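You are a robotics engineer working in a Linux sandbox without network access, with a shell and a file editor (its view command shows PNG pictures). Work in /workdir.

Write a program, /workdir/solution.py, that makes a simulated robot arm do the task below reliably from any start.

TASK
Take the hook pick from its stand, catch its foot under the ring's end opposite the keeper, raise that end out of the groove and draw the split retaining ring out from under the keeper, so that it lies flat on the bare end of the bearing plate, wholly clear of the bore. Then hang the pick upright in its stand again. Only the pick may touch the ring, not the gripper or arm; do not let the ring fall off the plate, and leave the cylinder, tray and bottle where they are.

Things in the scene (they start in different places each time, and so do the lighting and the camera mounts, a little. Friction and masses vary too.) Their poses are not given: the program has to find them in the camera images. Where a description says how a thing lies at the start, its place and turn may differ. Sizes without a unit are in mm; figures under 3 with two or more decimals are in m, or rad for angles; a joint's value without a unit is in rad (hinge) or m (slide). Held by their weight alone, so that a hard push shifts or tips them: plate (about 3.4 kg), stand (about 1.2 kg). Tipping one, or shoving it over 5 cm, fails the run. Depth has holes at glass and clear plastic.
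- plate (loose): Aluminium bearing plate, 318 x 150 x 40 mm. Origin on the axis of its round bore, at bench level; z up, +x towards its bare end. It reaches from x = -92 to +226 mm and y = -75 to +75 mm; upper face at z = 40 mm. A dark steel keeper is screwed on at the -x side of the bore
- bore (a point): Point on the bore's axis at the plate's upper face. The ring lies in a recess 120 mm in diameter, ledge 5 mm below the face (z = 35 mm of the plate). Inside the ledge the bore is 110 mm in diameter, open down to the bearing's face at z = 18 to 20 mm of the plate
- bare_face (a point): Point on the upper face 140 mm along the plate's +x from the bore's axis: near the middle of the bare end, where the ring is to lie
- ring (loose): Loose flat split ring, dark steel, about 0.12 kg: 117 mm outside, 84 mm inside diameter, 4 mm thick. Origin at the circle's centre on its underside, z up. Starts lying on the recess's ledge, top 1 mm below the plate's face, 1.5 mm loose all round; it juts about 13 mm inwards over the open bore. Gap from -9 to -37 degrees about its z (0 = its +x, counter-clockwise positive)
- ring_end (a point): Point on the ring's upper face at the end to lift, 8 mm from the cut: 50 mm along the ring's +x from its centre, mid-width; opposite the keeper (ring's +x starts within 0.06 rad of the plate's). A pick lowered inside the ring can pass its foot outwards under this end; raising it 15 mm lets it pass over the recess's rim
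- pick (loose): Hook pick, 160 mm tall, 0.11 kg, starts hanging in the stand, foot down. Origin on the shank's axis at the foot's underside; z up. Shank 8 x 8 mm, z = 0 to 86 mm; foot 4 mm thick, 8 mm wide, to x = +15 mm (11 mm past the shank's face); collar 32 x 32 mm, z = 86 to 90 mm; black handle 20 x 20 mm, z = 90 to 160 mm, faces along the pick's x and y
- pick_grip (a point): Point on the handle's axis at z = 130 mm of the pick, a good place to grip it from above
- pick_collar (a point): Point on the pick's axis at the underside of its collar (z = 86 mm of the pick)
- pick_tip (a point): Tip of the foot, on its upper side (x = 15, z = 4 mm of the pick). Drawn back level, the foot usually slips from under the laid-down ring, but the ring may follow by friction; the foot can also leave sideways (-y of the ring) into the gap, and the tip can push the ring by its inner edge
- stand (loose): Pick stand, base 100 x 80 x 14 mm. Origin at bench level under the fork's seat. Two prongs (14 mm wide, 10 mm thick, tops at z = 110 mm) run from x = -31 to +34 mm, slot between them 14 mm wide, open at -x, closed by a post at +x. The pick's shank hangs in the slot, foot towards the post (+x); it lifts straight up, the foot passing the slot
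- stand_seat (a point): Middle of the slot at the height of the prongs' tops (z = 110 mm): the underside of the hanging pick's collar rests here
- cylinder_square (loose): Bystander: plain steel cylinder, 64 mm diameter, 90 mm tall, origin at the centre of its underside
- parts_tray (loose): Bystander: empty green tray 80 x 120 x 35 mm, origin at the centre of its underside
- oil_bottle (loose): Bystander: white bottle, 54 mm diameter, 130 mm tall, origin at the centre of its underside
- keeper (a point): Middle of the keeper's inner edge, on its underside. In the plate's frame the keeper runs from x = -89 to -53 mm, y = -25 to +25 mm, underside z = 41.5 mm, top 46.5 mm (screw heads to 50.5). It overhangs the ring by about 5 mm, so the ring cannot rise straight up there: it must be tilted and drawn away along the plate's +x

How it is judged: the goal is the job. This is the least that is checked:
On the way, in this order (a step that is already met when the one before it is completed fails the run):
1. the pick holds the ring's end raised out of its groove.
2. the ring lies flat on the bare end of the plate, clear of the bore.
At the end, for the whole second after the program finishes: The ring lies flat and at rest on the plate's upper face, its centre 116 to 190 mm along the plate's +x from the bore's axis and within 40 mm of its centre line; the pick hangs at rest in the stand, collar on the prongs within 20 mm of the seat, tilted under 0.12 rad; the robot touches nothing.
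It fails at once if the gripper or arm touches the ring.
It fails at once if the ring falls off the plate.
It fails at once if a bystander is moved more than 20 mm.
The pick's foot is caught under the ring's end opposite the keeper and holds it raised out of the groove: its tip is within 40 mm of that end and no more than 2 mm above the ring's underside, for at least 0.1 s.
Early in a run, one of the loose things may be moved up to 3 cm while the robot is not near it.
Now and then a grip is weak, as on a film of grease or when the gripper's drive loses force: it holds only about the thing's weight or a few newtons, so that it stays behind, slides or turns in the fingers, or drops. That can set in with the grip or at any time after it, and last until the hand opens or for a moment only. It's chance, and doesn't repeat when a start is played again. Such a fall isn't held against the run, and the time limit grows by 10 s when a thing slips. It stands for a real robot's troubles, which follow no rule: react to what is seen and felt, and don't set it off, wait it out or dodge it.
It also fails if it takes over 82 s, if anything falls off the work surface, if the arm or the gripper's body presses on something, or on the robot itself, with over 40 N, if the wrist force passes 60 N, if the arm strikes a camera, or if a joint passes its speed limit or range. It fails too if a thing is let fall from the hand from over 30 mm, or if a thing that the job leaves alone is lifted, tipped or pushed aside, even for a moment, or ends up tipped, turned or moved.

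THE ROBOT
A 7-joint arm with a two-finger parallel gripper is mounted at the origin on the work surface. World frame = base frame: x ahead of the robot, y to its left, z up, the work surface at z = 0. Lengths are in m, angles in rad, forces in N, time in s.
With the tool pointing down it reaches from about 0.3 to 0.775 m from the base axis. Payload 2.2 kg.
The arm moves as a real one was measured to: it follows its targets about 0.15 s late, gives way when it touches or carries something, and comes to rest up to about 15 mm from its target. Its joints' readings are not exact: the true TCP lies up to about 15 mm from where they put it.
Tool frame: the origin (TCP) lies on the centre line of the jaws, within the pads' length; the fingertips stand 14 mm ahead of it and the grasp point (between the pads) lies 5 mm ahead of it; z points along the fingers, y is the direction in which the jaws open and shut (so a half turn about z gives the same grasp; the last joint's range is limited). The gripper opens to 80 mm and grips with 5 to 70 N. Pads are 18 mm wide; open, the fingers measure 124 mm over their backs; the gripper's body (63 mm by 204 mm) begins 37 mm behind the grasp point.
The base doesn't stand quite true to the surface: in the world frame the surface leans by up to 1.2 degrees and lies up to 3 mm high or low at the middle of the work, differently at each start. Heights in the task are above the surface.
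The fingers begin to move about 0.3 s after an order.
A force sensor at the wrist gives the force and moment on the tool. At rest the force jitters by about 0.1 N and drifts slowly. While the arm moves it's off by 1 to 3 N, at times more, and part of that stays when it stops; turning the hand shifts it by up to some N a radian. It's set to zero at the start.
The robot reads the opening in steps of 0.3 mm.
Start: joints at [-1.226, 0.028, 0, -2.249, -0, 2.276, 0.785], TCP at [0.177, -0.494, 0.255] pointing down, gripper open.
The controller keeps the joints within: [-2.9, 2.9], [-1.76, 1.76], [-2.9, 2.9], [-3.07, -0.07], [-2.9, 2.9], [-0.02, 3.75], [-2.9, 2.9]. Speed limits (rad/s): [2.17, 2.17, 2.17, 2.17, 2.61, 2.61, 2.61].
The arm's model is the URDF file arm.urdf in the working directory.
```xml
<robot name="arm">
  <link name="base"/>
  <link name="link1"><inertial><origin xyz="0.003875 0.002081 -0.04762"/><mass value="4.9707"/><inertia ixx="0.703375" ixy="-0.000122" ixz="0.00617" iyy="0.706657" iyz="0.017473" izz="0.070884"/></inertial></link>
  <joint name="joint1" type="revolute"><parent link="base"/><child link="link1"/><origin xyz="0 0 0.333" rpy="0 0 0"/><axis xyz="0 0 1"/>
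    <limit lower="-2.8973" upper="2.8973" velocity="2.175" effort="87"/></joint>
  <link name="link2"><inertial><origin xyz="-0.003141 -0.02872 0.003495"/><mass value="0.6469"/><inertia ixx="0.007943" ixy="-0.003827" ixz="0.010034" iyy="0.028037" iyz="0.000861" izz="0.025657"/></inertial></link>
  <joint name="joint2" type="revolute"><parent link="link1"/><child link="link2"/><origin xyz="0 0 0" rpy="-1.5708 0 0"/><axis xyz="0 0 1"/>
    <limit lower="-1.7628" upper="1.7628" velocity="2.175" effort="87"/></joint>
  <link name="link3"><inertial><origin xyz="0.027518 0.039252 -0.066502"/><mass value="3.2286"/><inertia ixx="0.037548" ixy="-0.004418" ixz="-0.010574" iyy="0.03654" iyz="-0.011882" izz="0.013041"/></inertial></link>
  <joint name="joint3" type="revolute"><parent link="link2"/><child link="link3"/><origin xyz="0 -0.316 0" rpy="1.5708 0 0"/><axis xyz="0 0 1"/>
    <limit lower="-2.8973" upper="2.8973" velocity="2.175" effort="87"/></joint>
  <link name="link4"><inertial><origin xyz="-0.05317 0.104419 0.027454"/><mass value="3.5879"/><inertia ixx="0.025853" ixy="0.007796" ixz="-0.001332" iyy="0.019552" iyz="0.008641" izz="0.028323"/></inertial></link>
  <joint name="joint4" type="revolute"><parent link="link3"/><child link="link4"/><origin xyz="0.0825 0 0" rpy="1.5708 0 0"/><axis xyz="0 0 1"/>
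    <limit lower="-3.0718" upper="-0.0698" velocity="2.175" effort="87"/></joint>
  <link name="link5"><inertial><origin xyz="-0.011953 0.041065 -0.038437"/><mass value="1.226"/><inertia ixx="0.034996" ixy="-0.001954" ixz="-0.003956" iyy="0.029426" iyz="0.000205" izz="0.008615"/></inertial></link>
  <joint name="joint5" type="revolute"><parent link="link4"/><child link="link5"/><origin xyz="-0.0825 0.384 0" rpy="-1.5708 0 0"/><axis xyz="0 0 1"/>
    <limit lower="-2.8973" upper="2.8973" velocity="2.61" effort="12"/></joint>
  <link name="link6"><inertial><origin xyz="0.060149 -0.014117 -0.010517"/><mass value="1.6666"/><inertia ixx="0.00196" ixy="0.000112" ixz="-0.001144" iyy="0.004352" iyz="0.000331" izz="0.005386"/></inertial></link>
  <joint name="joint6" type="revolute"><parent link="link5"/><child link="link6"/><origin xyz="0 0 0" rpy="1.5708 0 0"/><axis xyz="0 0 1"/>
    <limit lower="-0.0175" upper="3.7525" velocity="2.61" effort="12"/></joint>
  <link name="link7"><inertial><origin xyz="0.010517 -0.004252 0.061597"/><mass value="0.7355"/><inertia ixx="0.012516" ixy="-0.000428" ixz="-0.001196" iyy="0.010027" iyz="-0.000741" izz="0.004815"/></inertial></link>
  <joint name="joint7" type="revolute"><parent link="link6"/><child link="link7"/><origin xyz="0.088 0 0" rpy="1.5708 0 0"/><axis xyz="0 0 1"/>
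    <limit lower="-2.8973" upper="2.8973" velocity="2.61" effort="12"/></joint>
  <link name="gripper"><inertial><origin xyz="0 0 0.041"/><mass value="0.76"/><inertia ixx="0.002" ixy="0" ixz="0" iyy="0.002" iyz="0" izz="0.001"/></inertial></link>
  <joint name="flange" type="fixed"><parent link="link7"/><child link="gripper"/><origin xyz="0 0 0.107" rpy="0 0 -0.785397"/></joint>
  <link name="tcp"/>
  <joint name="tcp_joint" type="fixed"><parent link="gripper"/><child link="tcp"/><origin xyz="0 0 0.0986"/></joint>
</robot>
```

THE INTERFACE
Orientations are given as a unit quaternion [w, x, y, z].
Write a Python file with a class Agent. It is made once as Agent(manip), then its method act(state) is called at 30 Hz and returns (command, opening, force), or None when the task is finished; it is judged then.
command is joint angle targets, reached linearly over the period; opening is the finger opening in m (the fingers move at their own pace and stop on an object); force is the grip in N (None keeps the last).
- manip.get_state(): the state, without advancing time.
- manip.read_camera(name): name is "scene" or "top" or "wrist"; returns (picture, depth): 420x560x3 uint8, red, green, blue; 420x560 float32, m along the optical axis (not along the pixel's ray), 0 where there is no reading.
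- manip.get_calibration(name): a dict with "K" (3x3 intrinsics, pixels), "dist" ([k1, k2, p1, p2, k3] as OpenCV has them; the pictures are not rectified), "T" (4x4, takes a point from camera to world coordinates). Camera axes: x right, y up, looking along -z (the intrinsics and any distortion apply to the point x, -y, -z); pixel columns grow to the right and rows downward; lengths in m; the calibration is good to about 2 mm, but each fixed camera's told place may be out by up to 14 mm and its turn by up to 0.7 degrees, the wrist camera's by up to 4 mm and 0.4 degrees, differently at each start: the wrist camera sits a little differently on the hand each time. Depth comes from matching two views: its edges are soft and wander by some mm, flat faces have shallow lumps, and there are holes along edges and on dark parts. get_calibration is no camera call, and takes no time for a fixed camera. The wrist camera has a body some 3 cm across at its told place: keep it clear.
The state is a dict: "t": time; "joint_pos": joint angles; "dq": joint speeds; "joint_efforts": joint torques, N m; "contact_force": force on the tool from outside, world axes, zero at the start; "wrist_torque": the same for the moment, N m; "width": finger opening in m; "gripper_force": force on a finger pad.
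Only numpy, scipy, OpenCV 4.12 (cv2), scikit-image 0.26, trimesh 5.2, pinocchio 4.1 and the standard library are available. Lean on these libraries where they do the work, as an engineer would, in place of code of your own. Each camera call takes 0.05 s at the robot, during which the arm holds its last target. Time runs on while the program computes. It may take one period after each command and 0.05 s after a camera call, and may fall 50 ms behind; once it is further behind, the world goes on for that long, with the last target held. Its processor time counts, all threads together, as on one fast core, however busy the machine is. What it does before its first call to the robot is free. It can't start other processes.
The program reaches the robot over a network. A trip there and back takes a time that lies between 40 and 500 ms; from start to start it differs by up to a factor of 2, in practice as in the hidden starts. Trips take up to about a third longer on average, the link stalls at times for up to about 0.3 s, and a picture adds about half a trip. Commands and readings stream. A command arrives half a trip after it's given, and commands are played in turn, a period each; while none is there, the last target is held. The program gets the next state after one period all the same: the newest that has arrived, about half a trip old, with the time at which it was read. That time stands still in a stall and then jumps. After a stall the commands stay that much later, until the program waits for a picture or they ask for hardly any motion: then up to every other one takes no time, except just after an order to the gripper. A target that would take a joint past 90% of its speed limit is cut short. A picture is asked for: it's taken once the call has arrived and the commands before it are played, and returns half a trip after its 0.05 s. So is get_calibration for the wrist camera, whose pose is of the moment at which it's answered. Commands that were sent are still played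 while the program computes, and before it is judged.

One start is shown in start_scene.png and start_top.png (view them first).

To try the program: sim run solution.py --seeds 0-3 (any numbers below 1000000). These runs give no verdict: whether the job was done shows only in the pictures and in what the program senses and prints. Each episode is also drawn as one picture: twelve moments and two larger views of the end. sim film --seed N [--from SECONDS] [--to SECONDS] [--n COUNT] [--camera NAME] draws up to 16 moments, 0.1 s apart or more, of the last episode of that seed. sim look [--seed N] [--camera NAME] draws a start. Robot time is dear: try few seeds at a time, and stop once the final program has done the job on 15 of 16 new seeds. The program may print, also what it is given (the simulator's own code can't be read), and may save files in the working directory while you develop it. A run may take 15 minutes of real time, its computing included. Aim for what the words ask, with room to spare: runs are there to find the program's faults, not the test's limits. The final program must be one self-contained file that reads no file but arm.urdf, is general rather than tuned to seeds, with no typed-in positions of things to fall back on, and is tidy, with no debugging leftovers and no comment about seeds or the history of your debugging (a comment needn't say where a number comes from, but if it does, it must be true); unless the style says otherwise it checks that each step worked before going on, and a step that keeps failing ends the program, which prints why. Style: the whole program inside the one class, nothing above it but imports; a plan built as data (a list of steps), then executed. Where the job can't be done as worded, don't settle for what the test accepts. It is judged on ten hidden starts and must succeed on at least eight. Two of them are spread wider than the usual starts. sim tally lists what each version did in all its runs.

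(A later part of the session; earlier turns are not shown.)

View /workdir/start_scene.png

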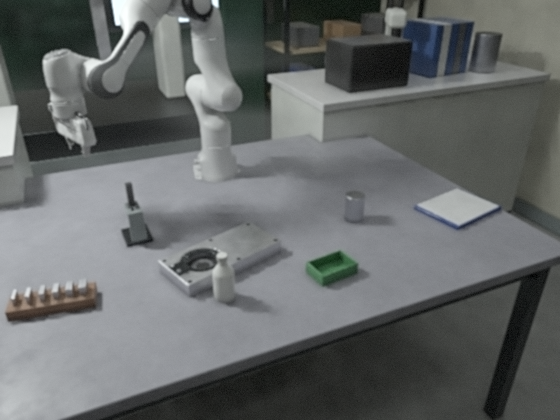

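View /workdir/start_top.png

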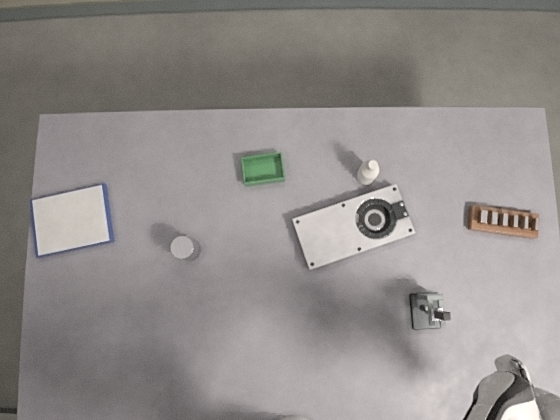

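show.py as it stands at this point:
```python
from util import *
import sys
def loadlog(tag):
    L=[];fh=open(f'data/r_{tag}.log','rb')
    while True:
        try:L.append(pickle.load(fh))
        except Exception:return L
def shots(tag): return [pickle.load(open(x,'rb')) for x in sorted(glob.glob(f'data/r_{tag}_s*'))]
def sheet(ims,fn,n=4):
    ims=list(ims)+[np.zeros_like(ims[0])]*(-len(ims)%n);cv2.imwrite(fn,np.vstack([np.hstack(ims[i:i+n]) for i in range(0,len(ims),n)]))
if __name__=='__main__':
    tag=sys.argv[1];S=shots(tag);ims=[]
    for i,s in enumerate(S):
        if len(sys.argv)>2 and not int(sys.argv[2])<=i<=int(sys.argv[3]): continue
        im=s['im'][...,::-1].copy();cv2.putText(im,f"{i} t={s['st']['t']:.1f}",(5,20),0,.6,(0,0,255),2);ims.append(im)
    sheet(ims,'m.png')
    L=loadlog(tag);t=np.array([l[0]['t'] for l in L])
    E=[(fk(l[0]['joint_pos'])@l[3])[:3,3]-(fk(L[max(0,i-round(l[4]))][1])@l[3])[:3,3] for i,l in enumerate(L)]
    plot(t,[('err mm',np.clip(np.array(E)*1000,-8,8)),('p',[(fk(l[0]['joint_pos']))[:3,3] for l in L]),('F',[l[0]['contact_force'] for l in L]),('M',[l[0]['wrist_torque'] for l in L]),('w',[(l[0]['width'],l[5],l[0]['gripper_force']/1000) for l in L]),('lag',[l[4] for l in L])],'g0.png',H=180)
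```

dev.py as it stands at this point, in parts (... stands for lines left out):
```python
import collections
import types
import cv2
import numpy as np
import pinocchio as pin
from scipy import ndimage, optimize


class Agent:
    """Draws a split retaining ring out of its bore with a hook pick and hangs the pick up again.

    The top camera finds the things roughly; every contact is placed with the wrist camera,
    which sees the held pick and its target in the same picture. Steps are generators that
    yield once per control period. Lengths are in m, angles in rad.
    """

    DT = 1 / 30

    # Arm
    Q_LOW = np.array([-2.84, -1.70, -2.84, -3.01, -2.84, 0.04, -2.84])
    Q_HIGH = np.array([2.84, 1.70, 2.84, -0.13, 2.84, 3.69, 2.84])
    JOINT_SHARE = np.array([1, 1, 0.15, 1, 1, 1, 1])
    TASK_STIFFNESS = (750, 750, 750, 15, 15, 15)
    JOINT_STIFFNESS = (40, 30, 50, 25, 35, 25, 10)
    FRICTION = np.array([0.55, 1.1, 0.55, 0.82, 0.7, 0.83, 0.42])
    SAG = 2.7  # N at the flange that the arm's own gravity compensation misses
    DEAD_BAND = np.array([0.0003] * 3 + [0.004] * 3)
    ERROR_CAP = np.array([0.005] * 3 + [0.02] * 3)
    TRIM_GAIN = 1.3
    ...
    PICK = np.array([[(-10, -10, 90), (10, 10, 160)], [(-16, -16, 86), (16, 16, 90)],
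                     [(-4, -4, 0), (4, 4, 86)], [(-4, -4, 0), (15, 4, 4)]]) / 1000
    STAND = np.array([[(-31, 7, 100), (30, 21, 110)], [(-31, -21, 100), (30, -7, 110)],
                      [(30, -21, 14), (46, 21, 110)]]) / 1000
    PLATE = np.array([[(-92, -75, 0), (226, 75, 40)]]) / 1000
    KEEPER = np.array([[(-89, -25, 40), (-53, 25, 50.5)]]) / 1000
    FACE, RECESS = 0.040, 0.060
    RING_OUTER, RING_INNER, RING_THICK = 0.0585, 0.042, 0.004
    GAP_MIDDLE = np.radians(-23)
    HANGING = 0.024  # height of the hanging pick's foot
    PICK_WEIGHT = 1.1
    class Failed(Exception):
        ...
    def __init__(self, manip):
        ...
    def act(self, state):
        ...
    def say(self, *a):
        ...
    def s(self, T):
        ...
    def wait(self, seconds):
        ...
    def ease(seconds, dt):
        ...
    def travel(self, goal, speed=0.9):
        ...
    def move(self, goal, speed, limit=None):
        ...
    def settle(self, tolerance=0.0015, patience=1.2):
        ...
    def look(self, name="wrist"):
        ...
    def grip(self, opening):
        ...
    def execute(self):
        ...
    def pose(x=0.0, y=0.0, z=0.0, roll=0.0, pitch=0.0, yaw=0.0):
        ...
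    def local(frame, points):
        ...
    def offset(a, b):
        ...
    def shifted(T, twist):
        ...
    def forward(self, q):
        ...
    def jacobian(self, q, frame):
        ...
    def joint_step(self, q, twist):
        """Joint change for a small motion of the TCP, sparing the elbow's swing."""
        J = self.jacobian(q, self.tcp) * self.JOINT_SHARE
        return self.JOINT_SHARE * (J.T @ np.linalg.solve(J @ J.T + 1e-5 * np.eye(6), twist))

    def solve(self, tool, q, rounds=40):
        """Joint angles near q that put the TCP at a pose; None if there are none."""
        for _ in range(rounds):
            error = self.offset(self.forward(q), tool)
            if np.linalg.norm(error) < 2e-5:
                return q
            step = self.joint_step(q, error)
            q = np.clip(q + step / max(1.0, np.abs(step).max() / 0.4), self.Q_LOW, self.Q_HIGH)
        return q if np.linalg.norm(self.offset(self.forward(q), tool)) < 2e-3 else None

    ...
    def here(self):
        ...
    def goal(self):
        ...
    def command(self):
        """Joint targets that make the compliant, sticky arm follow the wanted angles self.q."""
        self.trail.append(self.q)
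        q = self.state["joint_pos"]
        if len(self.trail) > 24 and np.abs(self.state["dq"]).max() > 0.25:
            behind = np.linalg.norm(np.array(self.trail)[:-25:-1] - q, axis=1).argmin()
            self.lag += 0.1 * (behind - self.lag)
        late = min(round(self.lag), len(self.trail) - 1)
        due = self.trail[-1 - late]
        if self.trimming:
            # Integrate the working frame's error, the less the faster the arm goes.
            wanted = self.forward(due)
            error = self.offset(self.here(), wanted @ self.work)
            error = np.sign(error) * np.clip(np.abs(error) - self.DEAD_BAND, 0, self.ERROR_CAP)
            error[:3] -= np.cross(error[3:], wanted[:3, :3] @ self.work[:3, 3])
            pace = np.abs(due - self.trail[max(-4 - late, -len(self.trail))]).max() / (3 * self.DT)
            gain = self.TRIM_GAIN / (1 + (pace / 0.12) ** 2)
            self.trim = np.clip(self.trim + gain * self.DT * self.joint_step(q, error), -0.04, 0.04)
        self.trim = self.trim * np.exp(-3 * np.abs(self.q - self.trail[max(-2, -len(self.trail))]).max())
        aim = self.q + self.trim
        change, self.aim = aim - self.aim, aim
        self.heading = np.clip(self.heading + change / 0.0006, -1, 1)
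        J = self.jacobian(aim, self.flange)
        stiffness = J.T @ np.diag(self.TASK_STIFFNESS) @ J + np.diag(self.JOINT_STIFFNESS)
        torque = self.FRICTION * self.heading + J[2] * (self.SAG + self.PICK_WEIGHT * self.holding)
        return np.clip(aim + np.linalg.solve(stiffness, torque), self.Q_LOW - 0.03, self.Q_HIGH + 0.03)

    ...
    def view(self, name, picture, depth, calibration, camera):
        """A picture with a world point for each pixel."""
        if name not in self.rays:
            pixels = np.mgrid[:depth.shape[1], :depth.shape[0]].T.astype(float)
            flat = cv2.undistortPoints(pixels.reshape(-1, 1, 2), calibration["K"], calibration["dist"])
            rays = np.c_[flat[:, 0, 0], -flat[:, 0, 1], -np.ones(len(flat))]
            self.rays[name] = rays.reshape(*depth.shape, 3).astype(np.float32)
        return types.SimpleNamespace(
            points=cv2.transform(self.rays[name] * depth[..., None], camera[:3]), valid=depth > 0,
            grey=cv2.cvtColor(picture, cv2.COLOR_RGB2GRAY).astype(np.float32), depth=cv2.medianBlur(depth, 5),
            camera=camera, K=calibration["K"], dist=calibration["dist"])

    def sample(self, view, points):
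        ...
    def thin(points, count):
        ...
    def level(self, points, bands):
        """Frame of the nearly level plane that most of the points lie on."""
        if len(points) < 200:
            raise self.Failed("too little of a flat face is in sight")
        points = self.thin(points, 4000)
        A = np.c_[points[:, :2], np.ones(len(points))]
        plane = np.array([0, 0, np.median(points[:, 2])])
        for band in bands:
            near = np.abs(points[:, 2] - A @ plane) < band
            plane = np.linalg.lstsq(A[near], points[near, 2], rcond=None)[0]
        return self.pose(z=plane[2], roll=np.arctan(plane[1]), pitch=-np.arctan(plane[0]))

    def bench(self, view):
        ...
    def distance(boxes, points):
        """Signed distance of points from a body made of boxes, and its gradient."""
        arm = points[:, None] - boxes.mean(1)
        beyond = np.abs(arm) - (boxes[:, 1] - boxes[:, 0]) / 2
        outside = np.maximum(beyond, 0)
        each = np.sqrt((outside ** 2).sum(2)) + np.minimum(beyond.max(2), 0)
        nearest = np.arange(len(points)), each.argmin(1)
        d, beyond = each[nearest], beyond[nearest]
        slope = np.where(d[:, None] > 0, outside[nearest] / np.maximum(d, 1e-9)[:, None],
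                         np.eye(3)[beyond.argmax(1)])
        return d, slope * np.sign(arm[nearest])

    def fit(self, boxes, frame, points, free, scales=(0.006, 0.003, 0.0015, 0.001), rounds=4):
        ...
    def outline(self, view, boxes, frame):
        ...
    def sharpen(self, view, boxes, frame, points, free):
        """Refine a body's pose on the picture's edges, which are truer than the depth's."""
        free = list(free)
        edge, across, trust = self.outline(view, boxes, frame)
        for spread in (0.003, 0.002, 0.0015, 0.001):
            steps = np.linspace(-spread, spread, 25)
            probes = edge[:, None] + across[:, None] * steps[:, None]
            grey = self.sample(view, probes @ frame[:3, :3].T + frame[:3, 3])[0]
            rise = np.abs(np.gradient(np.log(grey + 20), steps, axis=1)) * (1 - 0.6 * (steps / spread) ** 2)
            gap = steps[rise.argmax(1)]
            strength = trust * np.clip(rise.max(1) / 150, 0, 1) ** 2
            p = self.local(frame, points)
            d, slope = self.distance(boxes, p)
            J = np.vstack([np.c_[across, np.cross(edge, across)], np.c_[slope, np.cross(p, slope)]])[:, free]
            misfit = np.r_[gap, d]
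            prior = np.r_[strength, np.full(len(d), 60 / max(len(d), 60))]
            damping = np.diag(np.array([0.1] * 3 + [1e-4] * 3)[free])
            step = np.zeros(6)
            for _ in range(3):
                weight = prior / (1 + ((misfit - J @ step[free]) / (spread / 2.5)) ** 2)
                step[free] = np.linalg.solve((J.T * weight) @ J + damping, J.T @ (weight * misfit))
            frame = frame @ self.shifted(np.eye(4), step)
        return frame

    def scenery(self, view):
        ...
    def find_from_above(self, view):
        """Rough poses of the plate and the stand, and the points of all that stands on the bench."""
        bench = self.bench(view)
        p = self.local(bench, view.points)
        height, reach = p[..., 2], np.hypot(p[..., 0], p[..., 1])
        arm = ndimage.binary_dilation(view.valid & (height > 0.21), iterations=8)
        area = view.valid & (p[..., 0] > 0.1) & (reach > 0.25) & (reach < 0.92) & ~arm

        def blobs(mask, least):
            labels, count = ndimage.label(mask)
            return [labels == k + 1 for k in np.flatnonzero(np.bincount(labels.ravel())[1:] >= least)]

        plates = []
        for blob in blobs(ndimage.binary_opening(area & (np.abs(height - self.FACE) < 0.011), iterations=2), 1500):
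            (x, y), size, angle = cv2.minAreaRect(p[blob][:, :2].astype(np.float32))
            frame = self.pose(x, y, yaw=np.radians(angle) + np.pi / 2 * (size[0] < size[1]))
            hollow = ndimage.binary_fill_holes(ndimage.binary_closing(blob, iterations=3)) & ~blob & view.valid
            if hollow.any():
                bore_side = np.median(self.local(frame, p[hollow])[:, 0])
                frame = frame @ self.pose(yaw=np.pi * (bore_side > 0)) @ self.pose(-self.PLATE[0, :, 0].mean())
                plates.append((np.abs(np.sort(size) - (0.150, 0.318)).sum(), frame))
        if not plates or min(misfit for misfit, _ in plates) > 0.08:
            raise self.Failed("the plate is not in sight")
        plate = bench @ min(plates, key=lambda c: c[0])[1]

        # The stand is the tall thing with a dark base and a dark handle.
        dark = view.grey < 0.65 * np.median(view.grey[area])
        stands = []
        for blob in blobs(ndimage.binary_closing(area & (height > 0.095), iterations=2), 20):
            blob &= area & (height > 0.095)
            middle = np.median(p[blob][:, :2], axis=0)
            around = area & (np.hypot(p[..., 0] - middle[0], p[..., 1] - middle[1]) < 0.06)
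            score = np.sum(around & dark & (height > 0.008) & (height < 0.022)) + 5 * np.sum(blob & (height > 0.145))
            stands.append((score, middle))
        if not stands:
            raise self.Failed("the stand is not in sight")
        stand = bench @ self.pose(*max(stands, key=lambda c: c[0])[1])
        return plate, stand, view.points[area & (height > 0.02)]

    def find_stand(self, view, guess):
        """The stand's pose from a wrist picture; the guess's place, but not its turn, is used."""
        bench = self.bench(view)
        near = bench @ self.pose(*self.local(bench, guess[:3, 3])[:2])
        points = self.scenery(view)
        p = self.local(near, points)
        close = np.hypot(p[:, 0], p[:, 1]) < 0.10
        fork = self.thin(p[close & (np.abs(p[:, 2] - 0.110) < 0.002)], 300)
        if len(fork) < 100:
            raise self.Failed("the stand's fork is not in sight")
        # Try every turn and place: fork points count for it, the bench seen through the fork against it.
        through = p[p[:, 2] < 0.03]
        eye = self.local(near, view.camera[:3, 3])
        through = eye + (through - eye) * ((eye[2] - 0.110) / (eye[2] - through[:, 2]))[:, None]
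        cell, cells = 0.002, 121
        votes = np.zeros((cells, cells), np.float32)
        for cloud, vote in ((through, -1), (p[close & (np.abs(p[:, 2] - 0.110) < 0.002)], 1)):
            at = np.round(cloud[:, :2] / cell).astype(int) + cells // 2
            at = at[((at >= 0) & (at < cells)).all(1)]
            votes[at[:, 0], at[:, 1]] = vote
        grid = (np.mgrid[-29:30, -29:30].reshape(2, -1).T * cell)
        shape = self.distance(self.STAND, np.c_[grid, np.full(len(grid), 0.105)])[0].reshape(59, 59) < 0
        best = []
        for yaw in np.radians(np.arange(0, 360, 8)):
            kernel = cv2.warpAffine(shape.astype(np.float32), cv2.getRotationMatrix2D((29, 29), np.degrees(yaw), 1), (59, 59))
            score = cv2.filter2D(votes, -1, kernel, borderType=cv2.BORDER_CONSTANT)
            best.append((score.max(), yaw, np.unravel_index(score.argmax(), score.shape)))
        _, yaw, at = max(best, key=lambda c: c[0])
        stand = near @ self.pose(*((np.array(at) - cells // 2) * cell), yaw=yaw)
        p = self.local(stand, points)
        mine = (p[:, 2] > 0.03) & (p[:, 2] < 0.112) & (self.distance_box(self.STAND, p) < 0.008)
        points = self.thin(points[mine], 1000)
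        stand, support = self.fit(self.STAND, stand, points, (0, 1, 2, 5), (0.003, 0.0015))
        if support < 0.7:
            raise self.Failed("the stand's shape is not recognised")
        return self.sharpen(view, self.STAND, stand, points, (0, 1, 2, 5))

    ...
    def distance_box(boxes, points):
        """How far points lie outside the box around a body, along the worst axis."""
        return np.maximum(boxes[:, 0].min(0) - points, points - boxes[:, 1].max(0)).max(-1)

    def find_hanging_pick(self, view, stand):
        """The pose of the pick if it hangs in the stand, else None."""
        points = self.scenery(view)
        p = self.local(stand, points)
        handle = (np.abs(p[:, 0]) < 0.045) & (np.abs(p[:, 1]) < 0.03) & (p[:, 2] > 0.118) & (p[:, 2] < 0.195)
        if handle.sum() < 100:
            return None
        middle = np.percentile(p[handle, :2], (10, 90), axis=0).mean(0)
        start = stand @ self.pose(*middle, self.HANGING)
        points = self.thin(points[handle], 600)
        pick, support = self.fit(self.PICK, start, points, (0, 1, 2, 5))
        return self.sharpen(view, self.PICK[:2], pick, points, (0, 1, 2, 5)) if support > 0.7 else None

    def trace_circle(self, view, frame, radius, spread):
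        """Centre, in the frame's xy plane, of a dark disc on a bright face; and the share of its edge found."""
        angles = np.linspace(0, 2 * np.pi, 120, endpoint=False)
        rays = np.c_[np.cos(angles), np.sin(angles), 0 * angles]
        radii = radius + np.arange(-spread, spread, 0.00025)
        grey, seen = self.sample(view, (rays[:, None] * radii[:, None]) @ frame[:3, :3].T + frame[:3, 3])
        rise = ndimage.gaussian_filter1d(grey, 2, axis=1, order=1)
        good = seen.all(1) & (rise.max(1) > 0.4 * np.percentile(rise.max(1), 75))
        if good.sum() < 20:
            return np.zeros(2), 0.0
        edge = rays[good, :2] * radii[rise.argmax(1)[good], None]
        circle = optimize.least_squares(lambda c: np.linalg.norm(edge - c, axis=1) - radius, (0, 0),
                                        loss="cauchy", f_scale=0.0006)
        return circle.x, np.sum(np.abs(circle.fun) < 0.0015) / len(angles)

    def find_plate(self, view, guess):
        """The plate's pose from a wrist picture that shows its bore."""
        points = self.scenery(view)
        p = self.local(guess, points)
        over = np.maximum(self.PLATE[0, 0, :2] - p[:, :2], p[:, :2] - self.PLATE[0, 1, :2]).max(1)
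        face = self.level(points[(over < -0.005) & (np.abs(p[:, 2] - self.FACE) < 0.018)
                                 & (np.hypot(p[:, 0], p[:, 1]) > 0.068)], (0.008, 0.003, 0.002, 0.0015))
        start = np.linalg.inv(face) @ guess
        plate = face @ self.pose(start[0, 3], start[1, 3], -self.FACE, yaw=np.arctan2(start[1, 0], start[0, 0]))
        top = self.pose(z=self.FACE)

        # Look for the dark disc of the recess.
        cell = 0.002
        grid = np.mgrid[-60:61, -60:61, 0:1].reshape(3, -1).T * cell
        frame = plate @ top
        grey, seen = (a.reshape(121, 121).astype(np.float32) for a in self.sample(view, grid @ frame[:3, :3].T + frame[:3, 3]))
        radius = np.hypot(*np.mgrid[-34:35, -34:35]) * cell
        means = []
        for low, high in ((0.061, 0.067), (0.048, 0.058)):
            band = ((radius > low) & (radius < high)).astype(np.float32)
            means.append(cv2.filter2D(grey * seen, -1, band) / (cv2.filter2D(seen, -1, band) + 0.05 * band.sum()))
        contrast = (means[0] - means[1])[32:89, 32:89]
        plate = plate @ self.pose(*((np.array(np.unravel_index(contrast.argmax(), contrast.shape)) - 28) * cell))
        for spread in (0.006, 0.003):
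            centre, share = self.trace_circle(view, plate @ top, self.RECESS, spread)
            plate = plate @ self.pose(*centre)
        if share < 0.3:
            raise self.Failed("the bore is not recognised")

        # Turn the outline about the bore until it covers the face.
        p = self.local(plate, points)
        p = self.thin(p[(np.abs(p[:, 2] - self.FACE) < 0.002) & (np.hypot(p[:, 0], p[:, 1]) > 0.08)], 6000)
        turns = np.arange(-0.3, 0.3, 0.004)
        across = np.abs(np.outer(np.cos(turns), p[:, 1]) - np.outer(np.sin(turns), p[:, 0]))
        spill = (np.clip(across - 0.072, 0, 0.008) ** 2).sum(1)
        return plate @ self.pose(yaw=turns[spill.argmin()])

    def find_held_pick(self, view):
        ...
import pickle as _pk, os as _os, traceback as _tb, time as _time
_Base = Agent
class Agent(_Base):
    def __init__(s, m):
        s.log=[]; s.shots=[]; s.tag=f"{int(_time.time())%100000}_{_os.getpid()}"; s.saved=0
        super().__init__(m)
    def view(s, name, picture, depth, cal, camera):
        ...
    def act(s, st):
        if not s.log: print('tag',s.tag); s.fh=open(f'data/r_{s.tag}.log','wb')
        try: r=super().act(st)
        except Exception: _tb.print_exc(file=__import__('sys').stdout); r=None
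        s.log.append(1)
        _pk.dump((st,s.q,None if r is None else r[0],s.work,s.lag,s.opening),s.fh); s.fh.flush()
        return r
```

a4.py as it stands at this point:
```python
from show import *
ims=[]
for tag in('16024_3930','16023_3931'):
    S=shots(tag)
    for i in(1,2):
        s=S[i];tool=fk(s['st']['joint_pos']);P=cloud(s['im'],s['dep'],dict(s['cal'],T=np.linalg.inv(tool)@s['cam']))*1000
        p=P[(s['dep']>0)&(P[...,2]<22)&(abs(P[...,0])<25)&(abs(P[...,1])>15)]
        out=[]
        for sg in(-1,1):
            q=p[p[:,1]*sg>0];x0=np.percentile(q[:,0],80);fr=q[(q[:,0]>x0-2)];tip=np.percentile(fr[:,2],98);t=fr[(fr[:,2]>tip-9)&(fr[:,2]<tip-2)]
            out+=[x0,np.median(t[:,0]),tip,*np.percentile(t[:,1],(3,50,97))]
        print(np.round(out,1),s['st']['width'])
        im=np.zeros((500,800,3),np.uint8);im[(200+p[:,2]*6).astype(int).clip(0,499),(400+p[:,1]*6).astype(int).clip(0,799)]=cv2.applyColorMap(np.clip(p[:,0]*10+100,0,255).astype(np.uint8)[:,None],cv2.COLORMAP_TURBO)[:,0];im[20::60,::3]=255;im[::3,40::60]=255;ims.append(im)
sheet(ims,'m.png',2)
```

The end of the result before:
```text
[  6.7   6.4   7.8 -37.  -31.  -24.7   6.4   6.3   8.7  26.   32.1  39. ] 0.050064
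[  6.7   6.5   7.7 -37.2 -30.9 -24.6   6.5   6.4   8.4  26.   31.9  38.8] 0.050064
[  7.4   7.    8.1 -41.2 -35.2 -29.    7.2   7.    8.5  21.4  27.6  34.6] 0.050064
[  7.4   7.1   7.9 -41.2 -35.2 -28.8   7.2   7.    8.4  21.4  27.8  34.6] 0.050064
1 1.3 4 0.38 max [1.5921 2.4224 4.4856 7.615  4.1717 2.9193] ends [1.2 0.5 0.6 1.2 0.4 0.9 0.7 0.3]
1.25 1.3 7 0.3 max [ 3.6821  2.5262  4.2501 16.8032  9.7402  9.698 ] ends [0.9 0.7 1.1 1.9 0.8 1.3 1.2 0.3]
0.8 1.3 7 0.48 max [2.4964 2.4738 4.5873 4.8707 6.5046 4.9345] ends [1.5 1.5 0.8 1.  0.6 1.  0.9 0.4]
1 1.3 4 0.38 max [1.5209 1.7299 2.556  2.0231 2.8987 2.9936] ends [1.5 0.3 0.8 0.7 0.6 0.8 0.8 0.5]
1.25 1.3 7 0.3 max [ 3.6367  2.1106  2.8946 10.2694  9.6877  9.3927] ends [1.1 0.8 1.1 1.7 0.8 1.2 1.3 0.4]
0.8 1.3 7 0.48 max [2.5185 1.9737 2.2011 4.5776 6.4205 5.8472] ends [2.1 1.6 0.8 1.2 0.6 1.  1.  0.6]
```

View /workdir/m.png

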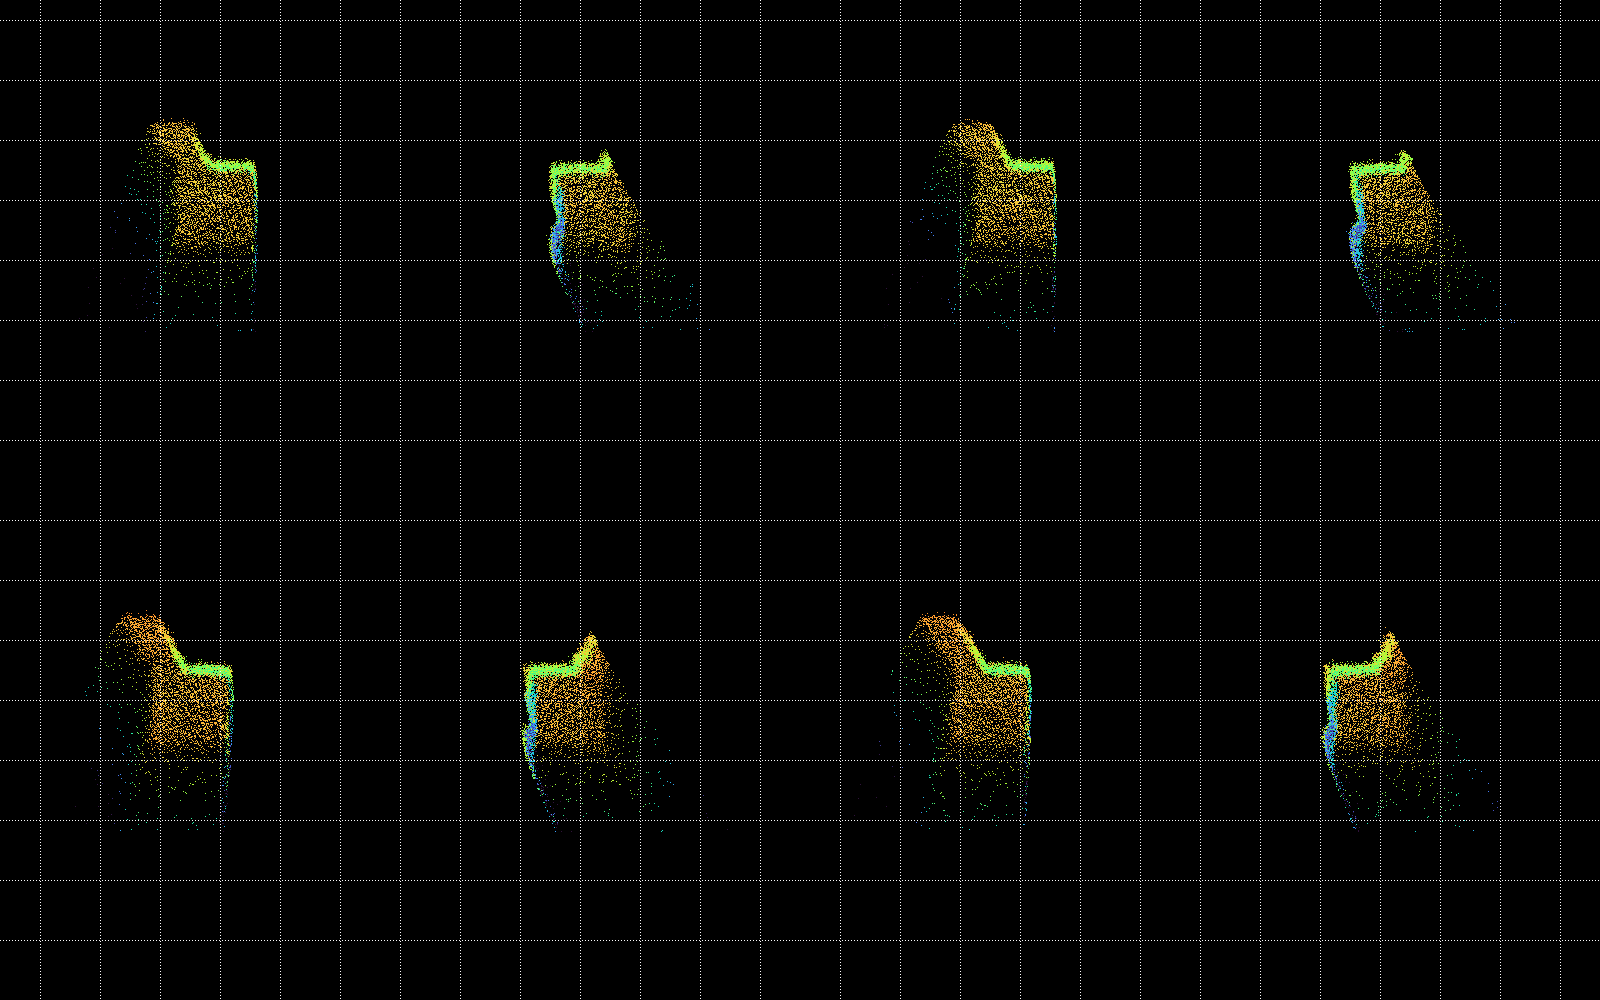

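```bash
cd /workdir; cat > solution.py <<'E'
import collections
import itertools
import types

import cv2
import numpy as np
import pinocchio as pin
from scipy import ndimage, optimize


class Agent:
    """Draws a split retaining ring out of its bore with a hook pick and hangs the pick up again.

    The top camera finds the things roughly; every contact is placed with the wrist camera, which
    sees the held pick and its target in the same picture. The plan is a list of steps, built from
    what is known of the pick and the ring, and built anew when a step fails or learns otherwise.
    Steps are generators that yield once per control period. Units are m, rad, N and s.
    """

    DT = 1 / 30
    TRIES = 4

    # The arm, modelled as a spring-damper with dry friction in its joints
    Q_LOW = np.array([-2.80, -1.68, -2.80, -2.98, -2.80, 0.08, -2.80])
    Q_HIGH = np.array([2.80, 1.68, 2.80, -0.25, 2.80, 3.65, 2.80])
    JOINT_SHARE = np.array([1, 1, 0.15, 1, 1, 1, 1])
    TASK_STIFFNESS, JOINT_STIFFNESS = (750, 750, 750, 15, 15, 15), (40, 30, 50, 25, 35, 25, 10)
    TASK_DAMPING, JOINT_DAMPING = (37, 37, 37, 2, 2, 2), (4, 6, 5, 5, 3, 2, 1)
    FRICTION = np.array([0.55, 1.1, 0.55, 0.82, 0.7, 0.83, 0.42])
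    SAG = 2.7  # weight at the flange that the arm does not carry by itself
    EVEN_LAG = 0.06  # the lag left to all joints alike, so that paths stay straight
    DEAD_BAND = np.array([0.0003] * 3 + [0.004] * 3)
    ERROR_CAP = np.array([0.005] * 3 + [0.02] * 3)
    TRIM_GAIN = 1.3

    # Shapes, as boxes (low corner, high corner) in each thing's own frame
    PICK = np.array([[(-10, -10, 90), (10, 10, 160)], [(-16, -16, 86), (16, 16, 90)],
                     [(-4, -4, 0), (4, 4, 86)], [(-4, -4, 0), (15, 4, 4)]]) / 1000
    STAND = np.array([[(-31, 7, 100), (30, 21, 110)], [(-31, -21, 100), (30, -7, 110)],
                      [(30, -21, 14), (46, 21, 110)]]) / 1000
    STAND_BASE = np.array([[(-50, -40, 0), (56, 40, 14)]]) / 1000
    PLATE = np.array([[(-92, -75, 0), (226, 75, 40)]]) / 1000
    KEEPER = np.array([[(-89, -25, 40), (-53, 25, 50.5)]]) / 1000
    HAND = np.array([[(-9, 20, -10), (9, 35, 14)], [(-9, -35, -10), (9, -20, 14)],
                     [(-12, 20, -32), (12, 47, -10)], [(-12, -47, -32), (12, -20, -10)],
                     [(-32, -102, -105), (32, 102, -32)], [(47, -40, -99), (87, 0, -59)],
                     [(-55, -55, -240), (55, 55, -105)]]) / 1000
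    FACE, BEARING, BORE, RECESS = 0.040, 0.020, 0.055, 0.060
    RING_OUTER, RING_INNER, RING_THICK, GAP_MIDDLE = 0.0585, 0.042, 0.004, np.radians(-23)
    TIP, PICK_WEIGHT = 0.015, 1.1
    HANGING = 0.024  # height of the hanging pick's foot

    # How the job is done
    OPEN, GRIP_FORCE = 0.044, 60
    GRIP_HEIGHT = 0.132  # of the TCP on the pick
    CARRY = 0.15  # height of the foot in transit: above the tallest bystander
    UNDER, RAISED = 0.0265, 0.0485  # height of the foot under the ring and holding it up
    HOOKED = 0.0375  # from the ring's centre to the shank's axis
    OFF_GAP = 0.56  # least angle from the gap's middle to the place where the ring is hooked
    RING_GOAL = 0.146  # from the bore's axis
    STRIDE = 0.038  # the ring is drawn this far between two looks
    LEAN = 0.2  # tips the foot down, so that the ring slides off it

    class Failed(Exception):
        """A step did not work."""

    def __init__(self, manip):
        self.manip = manip
        self.model = pin.buildModelFromUrdf("arm.urdf")
        self.data = self.model.createData()
        self.tcp, self.flange = self.model.getFrameId("tcp"), self.model.getFrameId("gripper")
        self.down = self.pose(roll=np.pi)
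        self.rays, self.calibration, self.mount = {}, {}, None

        self.state = self.q = self.aim = None
        self.trail, self.forces = collections.deque(maxlen=40), collections.deque(maxlen=6)
        self.lag, self.trimming = 9.0, True
        self.trim, self.heading = np.zeros(7), np.zeros(7)
        self.opening, self.holding = self.OPEN, False
        self.work = np.eye(4)  # the frame that is steered, in the tool frame: the held pick's or the TCP's

        self.plate = self.stand = self.clutter = self.lost_at = None
        self.plate_seen = False
        self.pick_is = "hanging"  # or "held", "sliding", "askew", "lost"
        self.foot_turn = 0.0  # of the hanging pick, in the stand's frame
        self.ring_is = "seated"  # or "hooked", "loose", "placed"
        self.ring = np.eye(4)  # in the plate's frame
        self.script = self.execute()

    def act(self, state):
        self.state = state
        self.forces.append(np.array(state["contact_force"]))
        if self.q is None:
            self.q = self.aim = np.array(state["joint_pos"])
        try:
            if self.holding and state["width"] < 0.014:
                self.lost_at = (self.here() @ self.pose(z=0.08))[:3, 3]
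                self.let_go("lost")
                self.script.throw(self.Failed("the pick has left the fingers"))
            else:
                next(self.script)
        except StopIteration:
            return None
        return self.command(), self.opening, self.GRIP_FORCE

    # ------------------------------------------------------------------ plan

    def make_plan(self):
        """The steps that remain, as far as they can be foreseen."""
        if self.plate is None:
            return [self.survey]
        if self.pick_is == "lost":
            return [self.fetch_pick]
        if self.pick_is == "sliding":
            return [self.renew_grip]
        if self.pick_is == "askew" or self.ring_is == "placed":
            return [] if self.pick_is == "hanging" else [self.leave_ring, self.hang_pick]
        fetch = [self.take_pick] if self.pick_is == "hanging" else []
        work = {"seated": [self.approach_ring, self.hook_ring, self.raise_ring, self.draw_ring],
                "hooked": [self.draw_ring],
                "loose": [self.approach_ring, self.push_ring]}[self.ring_is]
        return fetch + work + [self.leave_ring, self.hang_pick]

    def execute(self):
        """Run the plan. A step returns True if what it found calls for a new one."""
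        failures = collections.Counter()
        plan = self.make_plan()
        while plan:
            step = plan.pop(0)
            self.say(step.__name__)
            self.trimming = True
            try:
                surprised = yield from step()
            except self.Failed as why:
                self.say(f"{step.__name__} failed: {why}")
                failures[step.__name__] += 1
                if failures[step.__name__] >= self.TRIES:
                    self.say("giving up: this step keeps failing")
                    return
                self.halt()
                yield from self.settle(0.005, 0.5)
                surprised = True
            if surprised or not plan:
                plan = self.make_plan()
        self.say("done")

    def say(self, text):
        print(f"{self.state['t']:5.1f} s  {text}")

    # ------------------------------------------------------------------ steps

    def survey(self):
        yield
        self.plate, self.stand, self.clutter = self.find_from_above(self.look("top"))
        self.stand = self.pose(*self.stand[:2, 3])

    def take_pick(self):
        seat = self.stand @ self.pose(z=self.HANGING, yaw=self.foot_turn)
        if np.linalg.norm(self.here()[:3, 3] - seat[:3, 3]) > 0.24:
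            yield from self.travel(seat @ self.pose(-0.005, -0.01, 0.245) @ self.down)
            yield from self.settle(0.01)
        else:
            yield from self.travel(seat @ self.pose(z=0.21) @ self.down)
            yield from self.settle(0.005)
        for height in (0.19, self.GRIP_HEIGHT):
            view = self.look()
            self.stand = self.find_stand(view)
            pick = self.find_hanging_pick(view)
            if pick is None:
                self.pick_is, self.lost_at = "lost", self.stand[:3, 3]
                raise self.Failed("the pick is not in the stand")
            yield from self.move(pick @ self.pose(z=height) @ self.down, 0.08, limit=8)
            yield from self.settle(0.002)
        yield from self.close_on(pick, "held")

        # Square the pick with the slot, then lift it out; a foot turned across has to leave by the open end.
        along = self.local(self.stand, pick[:3, 3])[0]
        way = [(along, 0.028), (along, 0.122)] if self.foot_in_line() else [(along, 0.029), (-0.055, 0.029), (-0.055, 0.122)]
        for x, z in way:
            yield from self.move(self.stand @ self.pose(x, 0, z, yaw=self.foot_turn), 0.07, limit=6)
        yield from self.settle(0.005)
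        self.check_grip(self.look(), slack=2)

    def approach_ring(self):
        """Bring the foot just above the ring's opening, measuring plate and ring on the way down."""
        expected = self.ring_is
        if not self.over_plate():
            yield from self.carry(self.plate @ self.hook_frame() @ self.pose(z=0.10))
        for _ in range(2):
            self.inspect()
            if self.ring_is != expected:
                return True
            goal = self.plate @ self.hook_frame() @ self.pose(0.016, 0, 0.054)
            if np.linalg.norm(self.offset(self.here(), goal)[:3]) < 0.006:
                return False
            yield from self.move(goal, 0.07, limit=6)
            yield from self.settle(0.003)

    def hook_ring(self):
        hook = self.plate @ self.hook_frame()
        reach = min(self.HOOKED, self.BORE - self.TIP - 0.0015 - self.ring[0, 3])
        yield from self.move(hook @ self.pose(0.017, 0, self.UNDER), 0.04, limit=5)
        yield from self.settle()
        yield from self.move(hook @ self.pose(reach, 0, self.UNDER), 0.025, limit=5)
        yield from self.settle()
        self.inspect()
        if self.ring_is != "hooked":
            yield from self.move(hook @ self.pose(0.016, 0, self.UNDER), 0.04)
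            yield from self.move(hook @ self.pose(0.016, 0, 0.07), 0.05)
            raise self.Failed("the foot is not under the ring")

    def raise_ring(self):
        goal = self.plate @ self.hook_frame() @ self.pose(self.HOOKED, 0, self.RAISED)
        yield from self.move(goal, 0.025, limit=6)
        yield from self.settle()
        self.inspect()
        if self.ring_is != "hooked" or (self.ring @ self.pose(0.05))[2, 3] < self.FACE + 0.004:
            raise self.Failed("the ring's end has not come up")

    def draw_ring(self):
        foot = np.linalg.inv(self.plate) @ self.goal()
        yaw = self.yaw(foot)
        if abs(foot[2, 3] - self.RAISED) > 0.003:
            yield from self.move(self.plate @ self.pose(*foot[:2, 3], self.RAISED, yaw=yaw), 0.025, limit=6)
        end = np.array([self.RING_GOAL + self.HOOKED, 0])
        stops = self.strides(foot[:2, 3], end)
        for k, stop in enumerate(stops, 1):
            lean = self.LEAN * (k == len(stops))
            yield from self.move(self.plate @ self.pose(*stop, self.RAISED, pitch=lean, yaw=yaw), 0.04, limit=6)
            yield from self.settle(0.003)
            self.inspect()
            if self.ring_is != "hooked":
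                raise self.Failed("the ring has come off the foot")

    def push_ring(self):
        """Slide a ring that lies on the face to its place, with the tip against its inner edge."""
        hook = self.hook_frame()
        lean = self.LEAN / 2
        height = self.FACE + 0.0013 + self.TIP * np.sin(lean)
        start = hook @ self.pose(self.RING_INNER - self.TIP - 0.007)
        way = np.array([self.RING_GOAL, 0]) - hook[:2, 3]
        end = (self.RING_GOAL, 0) + self.RING_INNER * way / np.linalg.norm(way) - self.TIP * hook[:2, 0]
        for stop in [start[:2, 3], *self.strides(start[:2, 3], end)]:
            goal = self.plate @ self.pose(*stop, height, pitch=lean, yaw=self.yaw(hook))
            yield from self.move(goal, 0.03, limit=7)
            yield from self.settle(0.001, 0.8)
            self.inspect()
            if self.local(self.ring, self.tip())[0] ** 2 + self.local(self.ring, self.tip())[1] ** 2 > 0.048 ** 2:
                break

    def leave_ring(self):
        """Lay the ring down, draw the foot back from under it and rise out of it."""
        if not self.over_plate():
            return False
        expected = self.pick_is
        self.inspect()
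        for back, lean in ((0.024, self.LEAN), (0.028, 1.7 * self.LEAN)):
            if self.ring_is != "hooked":
                break
            foot = np.linalg.inv(self.plate) @ self.here()
            level = self.pose(*foot[:2, 3], yaw=self.yaw(foot))
            if np.hypot(*(level @ self.pose(self.TIP))[:2, 3]) < self.BORE:
                lean, height = 0, self.UNDER
            else:
                height = self.FACE + 0.0015 + self.TIP * np.sin(lean)
            for x in (0, -back):
                yield from self.move(self.plate @ level @ self.pose(x, 0, height, pitch=lean), 0.03, limit=7)
            yield from self.settle(0.003)
            self.inspect()
        if self.ring_is == "hooked":
            raise self.Failed("the ring stays on the foot")
        foot = np.linalg.inv(self.plate) @ self.goal()
        inwards = self.ring[:2, 3] - foot[:2, 3]
        inwards *= min(1, 0.008 / np.linalg.norm(inwards))
        above = self.pose(*(foot[:2, 3] + inwards), max(0.075, foot[2, 3]), yaw=self.yaw(foot))
        yield from self.move(self.plate @ above, 0.06, limit=7)
        yield from self.settle(0.005)
        self.inspect()
        if expected == "held" and self.ring_is != "placed":
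            raise self.Failed("the ring does not lie in its place")

    def hang_pick(self):
        tilted = self.work[2, 2] > -0.85
        if tilted:
            entry = yield from self.turn_upright()
        else:
            self.foot_turn = 0.0
            entry = self.pose(z=0.119)
            if not self.near_slot():
                yield from self.carry(self.stand @ self.pose(z=0.13))
        for _ in range(4):
            view = self.look()
            self.check_grip(view, tolerate=True)
            self.stand = self.track_stand(view) if tilted else self.find_stand(view)
            foot = np.linalg.inv(self.stand @ entry) @ self.here()
            if foot[2, 3] < -0.009 or (abs(foot[1, 3]) < 0.0015 and abs(foot[0, 3]) < 0.005 and foot[2, 2] > 0.999
                                       and foot[2, 3] < 0.004):
                break
            yield from self.move(self.stand @ entry, 0.05, limit=6)
            yield from self.settle(0.001)
        seat = self.stand @ self.pose(z=self.HANGING, yaw=self.foot_turn)
        try:
            yield from self.move(seat @ self.pose(z=0.005), 0.035 if tilted else 0.055, limit=4)
            yield from self.settle(0.002, 0.5)
            self.check_grip(self.look(), tolerate=True)
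            if np.linalg.norm(self.offset(self.here(), seat)[:3]) > 0.012:
                raise self.Failed("the pick has not gone into the slot")
        except self.Failed:
            yield from self.move(self.stand @ entry @ self.pose(z=0.005), 0.05)
            raise
        yield from self.move(seat, 0.02)
        yield from self.settle(0.0015, 0.6)
        self.let_go("hanging")
        yield from self.await_fingers()
        yield from self.move(self.goal() @ self.pose(z=-0.075), 0.1)
        if tilted:
            yield from self.swing(seat @ self.pose(z=0.22) @ self.down)
        yield from self.settle(0.005)
        view = self.look()
        self.stand = self.find_stand(view)
        pick = self.find_hanging_pick(view)
        if pick is None:
            self.pick_is, self.lost_at = "lost", self.stand[:3, 3]
            raise self.Failed("the pick does not hang in the stand")
        if np.linalg.norm(self.offset(pick, seat)[:3]) > 0.014:
            yield from self.take_pick()
            raise self.Failed("the pick hangs off its seat")

    def renew_grip(self):
        """Take a fresh hold of a pick that has slid down onto the plate, while it stands on its foot."""
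        foot = np.linalg.inv(self.plate) @ self.here()
        upright = self.plate @ self.pose(*foot[:3, 3], yaw=self.yaw(foot))
        tool = upright @ self.pose(z=self.GRIP_HEIGHT) @ self.down
        self.trimming = False
        self.pick_is = "askew"
        try:
            yield from self.move(tool @ np.eye(4) @ self.work, 0.025, limit=7)
        except self.Failed:
            self.say("the grip holds again")
        yield from self.settle(0.002, 0.6)
        self.work = self.find_held_pick(self.look())
        foot = np.linalg.inv(self.plate) @ self.here()
        if foot[2, 2] > np.cos(0.06) and self.resting():
            self.holding, self.opening = False, 0.032
            yield from self.wait(0.25)
            yield from self.close_on(self.here(), "askew")
            self.work = self.find_held_pick(self.look())
        if self.work[2, 3] < self.GRIP_HEIGHT + 0.016 and self.work[2, 2] < -np.cos(0.12):
            self.pick_is = "held"
        self.inspect()

    def fetch_pick(self):
        """Find a pick that has fallen and take it by its handle, from whichever side there is room."""
        tool = self.goal()
        yield from self.move(self.pose(z=max(0.0, 0.30 - tool[2, 3])) @ tool, 0.15)
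        for dx, dy in ((0, 0), (0.15, 0), (-0.15, 0), (0, 0.2), (0, -0.2)):
            spot = self.pose(*self.lost_at[:2], 0.33, yaw=self.yaw(tool)) @ self.pose(0.04 + dx, dy) @ self.down
            if self.solve(spot, self.q) is None:
                continue
            yield from self.travel(spot)
            yield from self.settle(0.01)
            view = self.look()
            if self.in_sight(view, self.stand @ self.pose(z=0.15)):
                self.stand = self.find_stand(view)
                if self.find_hanging_pick(view) is not None:
                    self.pick_is = "hanging"
                    return
            pick = self.find_fallen_pick(view)
            if pick is not None:
                break
        else:
            raise self.Failed("the pick is nowhere in sight")
        self.lost_at = (pick @ self.pose(z=0.08))[:3, 3]
        grasp = self.choose_grasp(view, pick)
        yield from self.swing(pick @ grasp @ self.pose(z=-0.06))
        yield from self.settle(0.003)
        view = self.look()
        pick = self.refit_pick(view, pick)
        for back, speed in ((0.025, 0.06), (0, 0.03)):
            yield from self.move(pick @ grasp @ self.pose(z=-back), speed, limit=7)
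            yield from self.settle()
        yield from self.close_on(pick, "askew")
        yield from self.move(self.pose(z=0.05) @ self.goal(), 0.06)
        yield from self.settle(0.005)
        self.check_grip(self.look(), tolerate=True)
        yield from self.move(self.pose(z=0.13) @ self.goal(), 0.15)

    # ------------------------------------------------------------------ parts of steps

    def close_on(self, pick, then):
        self.trimming, self.opening = False, 0.0
        yield from self.await_fingers()
        self.trimming = True
        if not 0.017 < self.state["width"] < 0.023:
            self.lost_at = (pick @ self.pose(z=0.08))[:3, 3]
            self.let_go("lost")
            yield from self.await_fingers()
            raise self.Failed("the fingers have not closed on the handle")
        # The jaws centre the handle and turn it square to themselves.
        work = np.linalg.inv(self.forward(self.state["joint_pos"])) @ pick
        handle = (work @ self.pose(z=0.128))[:3, 3] * (1, 0, 1)
        side = work[:3, np.abs(work[1, :2]).argmax()]
        work = self.shifted(work, np.r_[0, 0, 0, np.cross(side * np.sign(side[1]), (0, 1, 0))])
        work[:3, 3] = handle - 0.128 * work[:3, 2]
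        self.work, self.holding, self.pick_is = work, True, then

    def let_go(self, then):
        self.opening, self.holding, self.pick_is, self.work = self.OPEN, False, then, np.eye(4)
        self.trimming = False
        if self.ring_is == "hooked":
            self.ring_is = "loose"

    def check_grip(self, view, slack=1, tolerate=False):
        """Measure the pick in the fingers; fails if it has moved there, unless that is tolerated."""
        before, self.work = self.work, self.find_held_pick(view)
        change = self.offset(before @ self.pose(z=0.128), self.work @ self.pose(z=0.128))
        slid, turned = np.linalg.norm(change[:3]), np.linalg.norm(change[3:])
        if slid < 0.003 * slack and turned < 0.04 * slack:
            return
        news = f"the pick has slid {1000 * slid:.0f} mm and turned {turned:.2f} rad in the fingers"
        if tolerate:
            self.say(news)
            return
        self.pick_is = "sliding" if slid > 0.003 and self.over_plate() and self.resting() else "askew"
        raise self.Failed(news)

    def inspect(self):
        """Look at the pick, the plate and the ring, and judge how the ring lies."""
        view = self.look()
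        if self.ring_is == "seated" and self.tip()[2] > self.FACE:
            self.plate = self.find_plate(view)
            self.plate_seen = True
        else:
            self.plate = self.level_plate(view)
        self.check_grip(view, tolerate=self.pick_is == "askew")
        self.ring = self.find_ring(view)
        x, y, z = self.ring[:3, 3]
        tip = self.local(self.ring, self.tip())
        if np.hypot(*tip[:2]) > self.RING_INNER + 0.002 and np.hypot(*tip[:2]) < 0.065 and tip[2] < 0.002:
            self.ring_is = "hooked"
        elif np.hypot(x, y) < 0.008:
            self.ring_is = "seated"
        elif abs(x - self.RING_GOAL) < 0.021 and abs(y) < 0.018 and abs(z - self.FACE) < 0.002 and self.ring[2, 2] > 0.9995:
            self.ring_is = "placed"
        else:
            self.ring_is = "loose"

    def tip(self):
        """The upper edge of the foot's tip, in the plate's frame."""
        return self.local(self.plate, (self.here() @ self.pose(self.TIP, 0, 0.004))[:3, 3])

    def over_plate(self):
        foot = self.local(self.plate, self.here()[:3, 3])
        return self.holding and foot[2] < 0.115 and self.outside(self.PLATE[..., :2], foot[:2]) < 0

    def resting(self):
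        """Whether the foot is down on the plate's face or on the bearing."""
        foot = np.linalg.inv(self.plate) @ self.here()
        ends = np.array([(foot @ self.pose(x))[:3, 3] for x in (-0.004, self.TIP)])
        floor = np.where(np.hypot(ends[:, 0], ends[:, 1]) < self.BORE, self.BEARING, self.FACE)
        return np.min(ends[:, 2] - floor) < 0.0025

    def near_slot(self):
        foot = self.local(self.stand, self.here()[:3, 3])
        return np.hypot(*foot[:2]) < 0.04 and foot[2] < 0.14

    def foot_in_line(self):
        return abs(np.sin(self.foot_turn)) < 0.5

    def hook_frame(self):
        """In the plate's frame: at the ring's centre, facing the way it has to go as nearly as its gap allows."""
        x, y = self.ring[:2, 3]
        way = np.arctan2(-y, self.RING_GOAL - x)
        gap = self.yaw(self.ring) + self.GAP_MIDDLE
        off = (way - gap + np.pi) % (2 * np.pi) - np.pi
        return self.pose(x, y, yaw=gap + np.copysign(max(abs(off), self.OFF_GAP), off))

    def strides(self, start, end):
        count = max(1, round(np.linalg.norm(end - start) / self.STRIDE))
        return np.linspace(start, end, count + 1)[1:]

    def choose_grasp(self, view, pick):
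        """The TCP's pose on a fallen pick: clear of everything, and as nearly along the pick as may be."""
        points = self.scenery(view)
        p = self.local(pick, points)
        points = points[(self.distance(self.PICK, p)[0] > 0.005) & (np.linalg.norm(p - (0, 0, 0.128), axis=1) < 0.28)]
        near = np.linalg.norm(self.local(pick, points) - (0, 0, 0.128), axis=1) < 0.06
        points = np.vstack([self.thin(points[near], 1500), self.thin(points[~near], 2500)])
        for tilt, back, height, quarter in itertools.product(np.radians((0, 45, 60, 75, 90)), (0.005, 0.008, 0.011),
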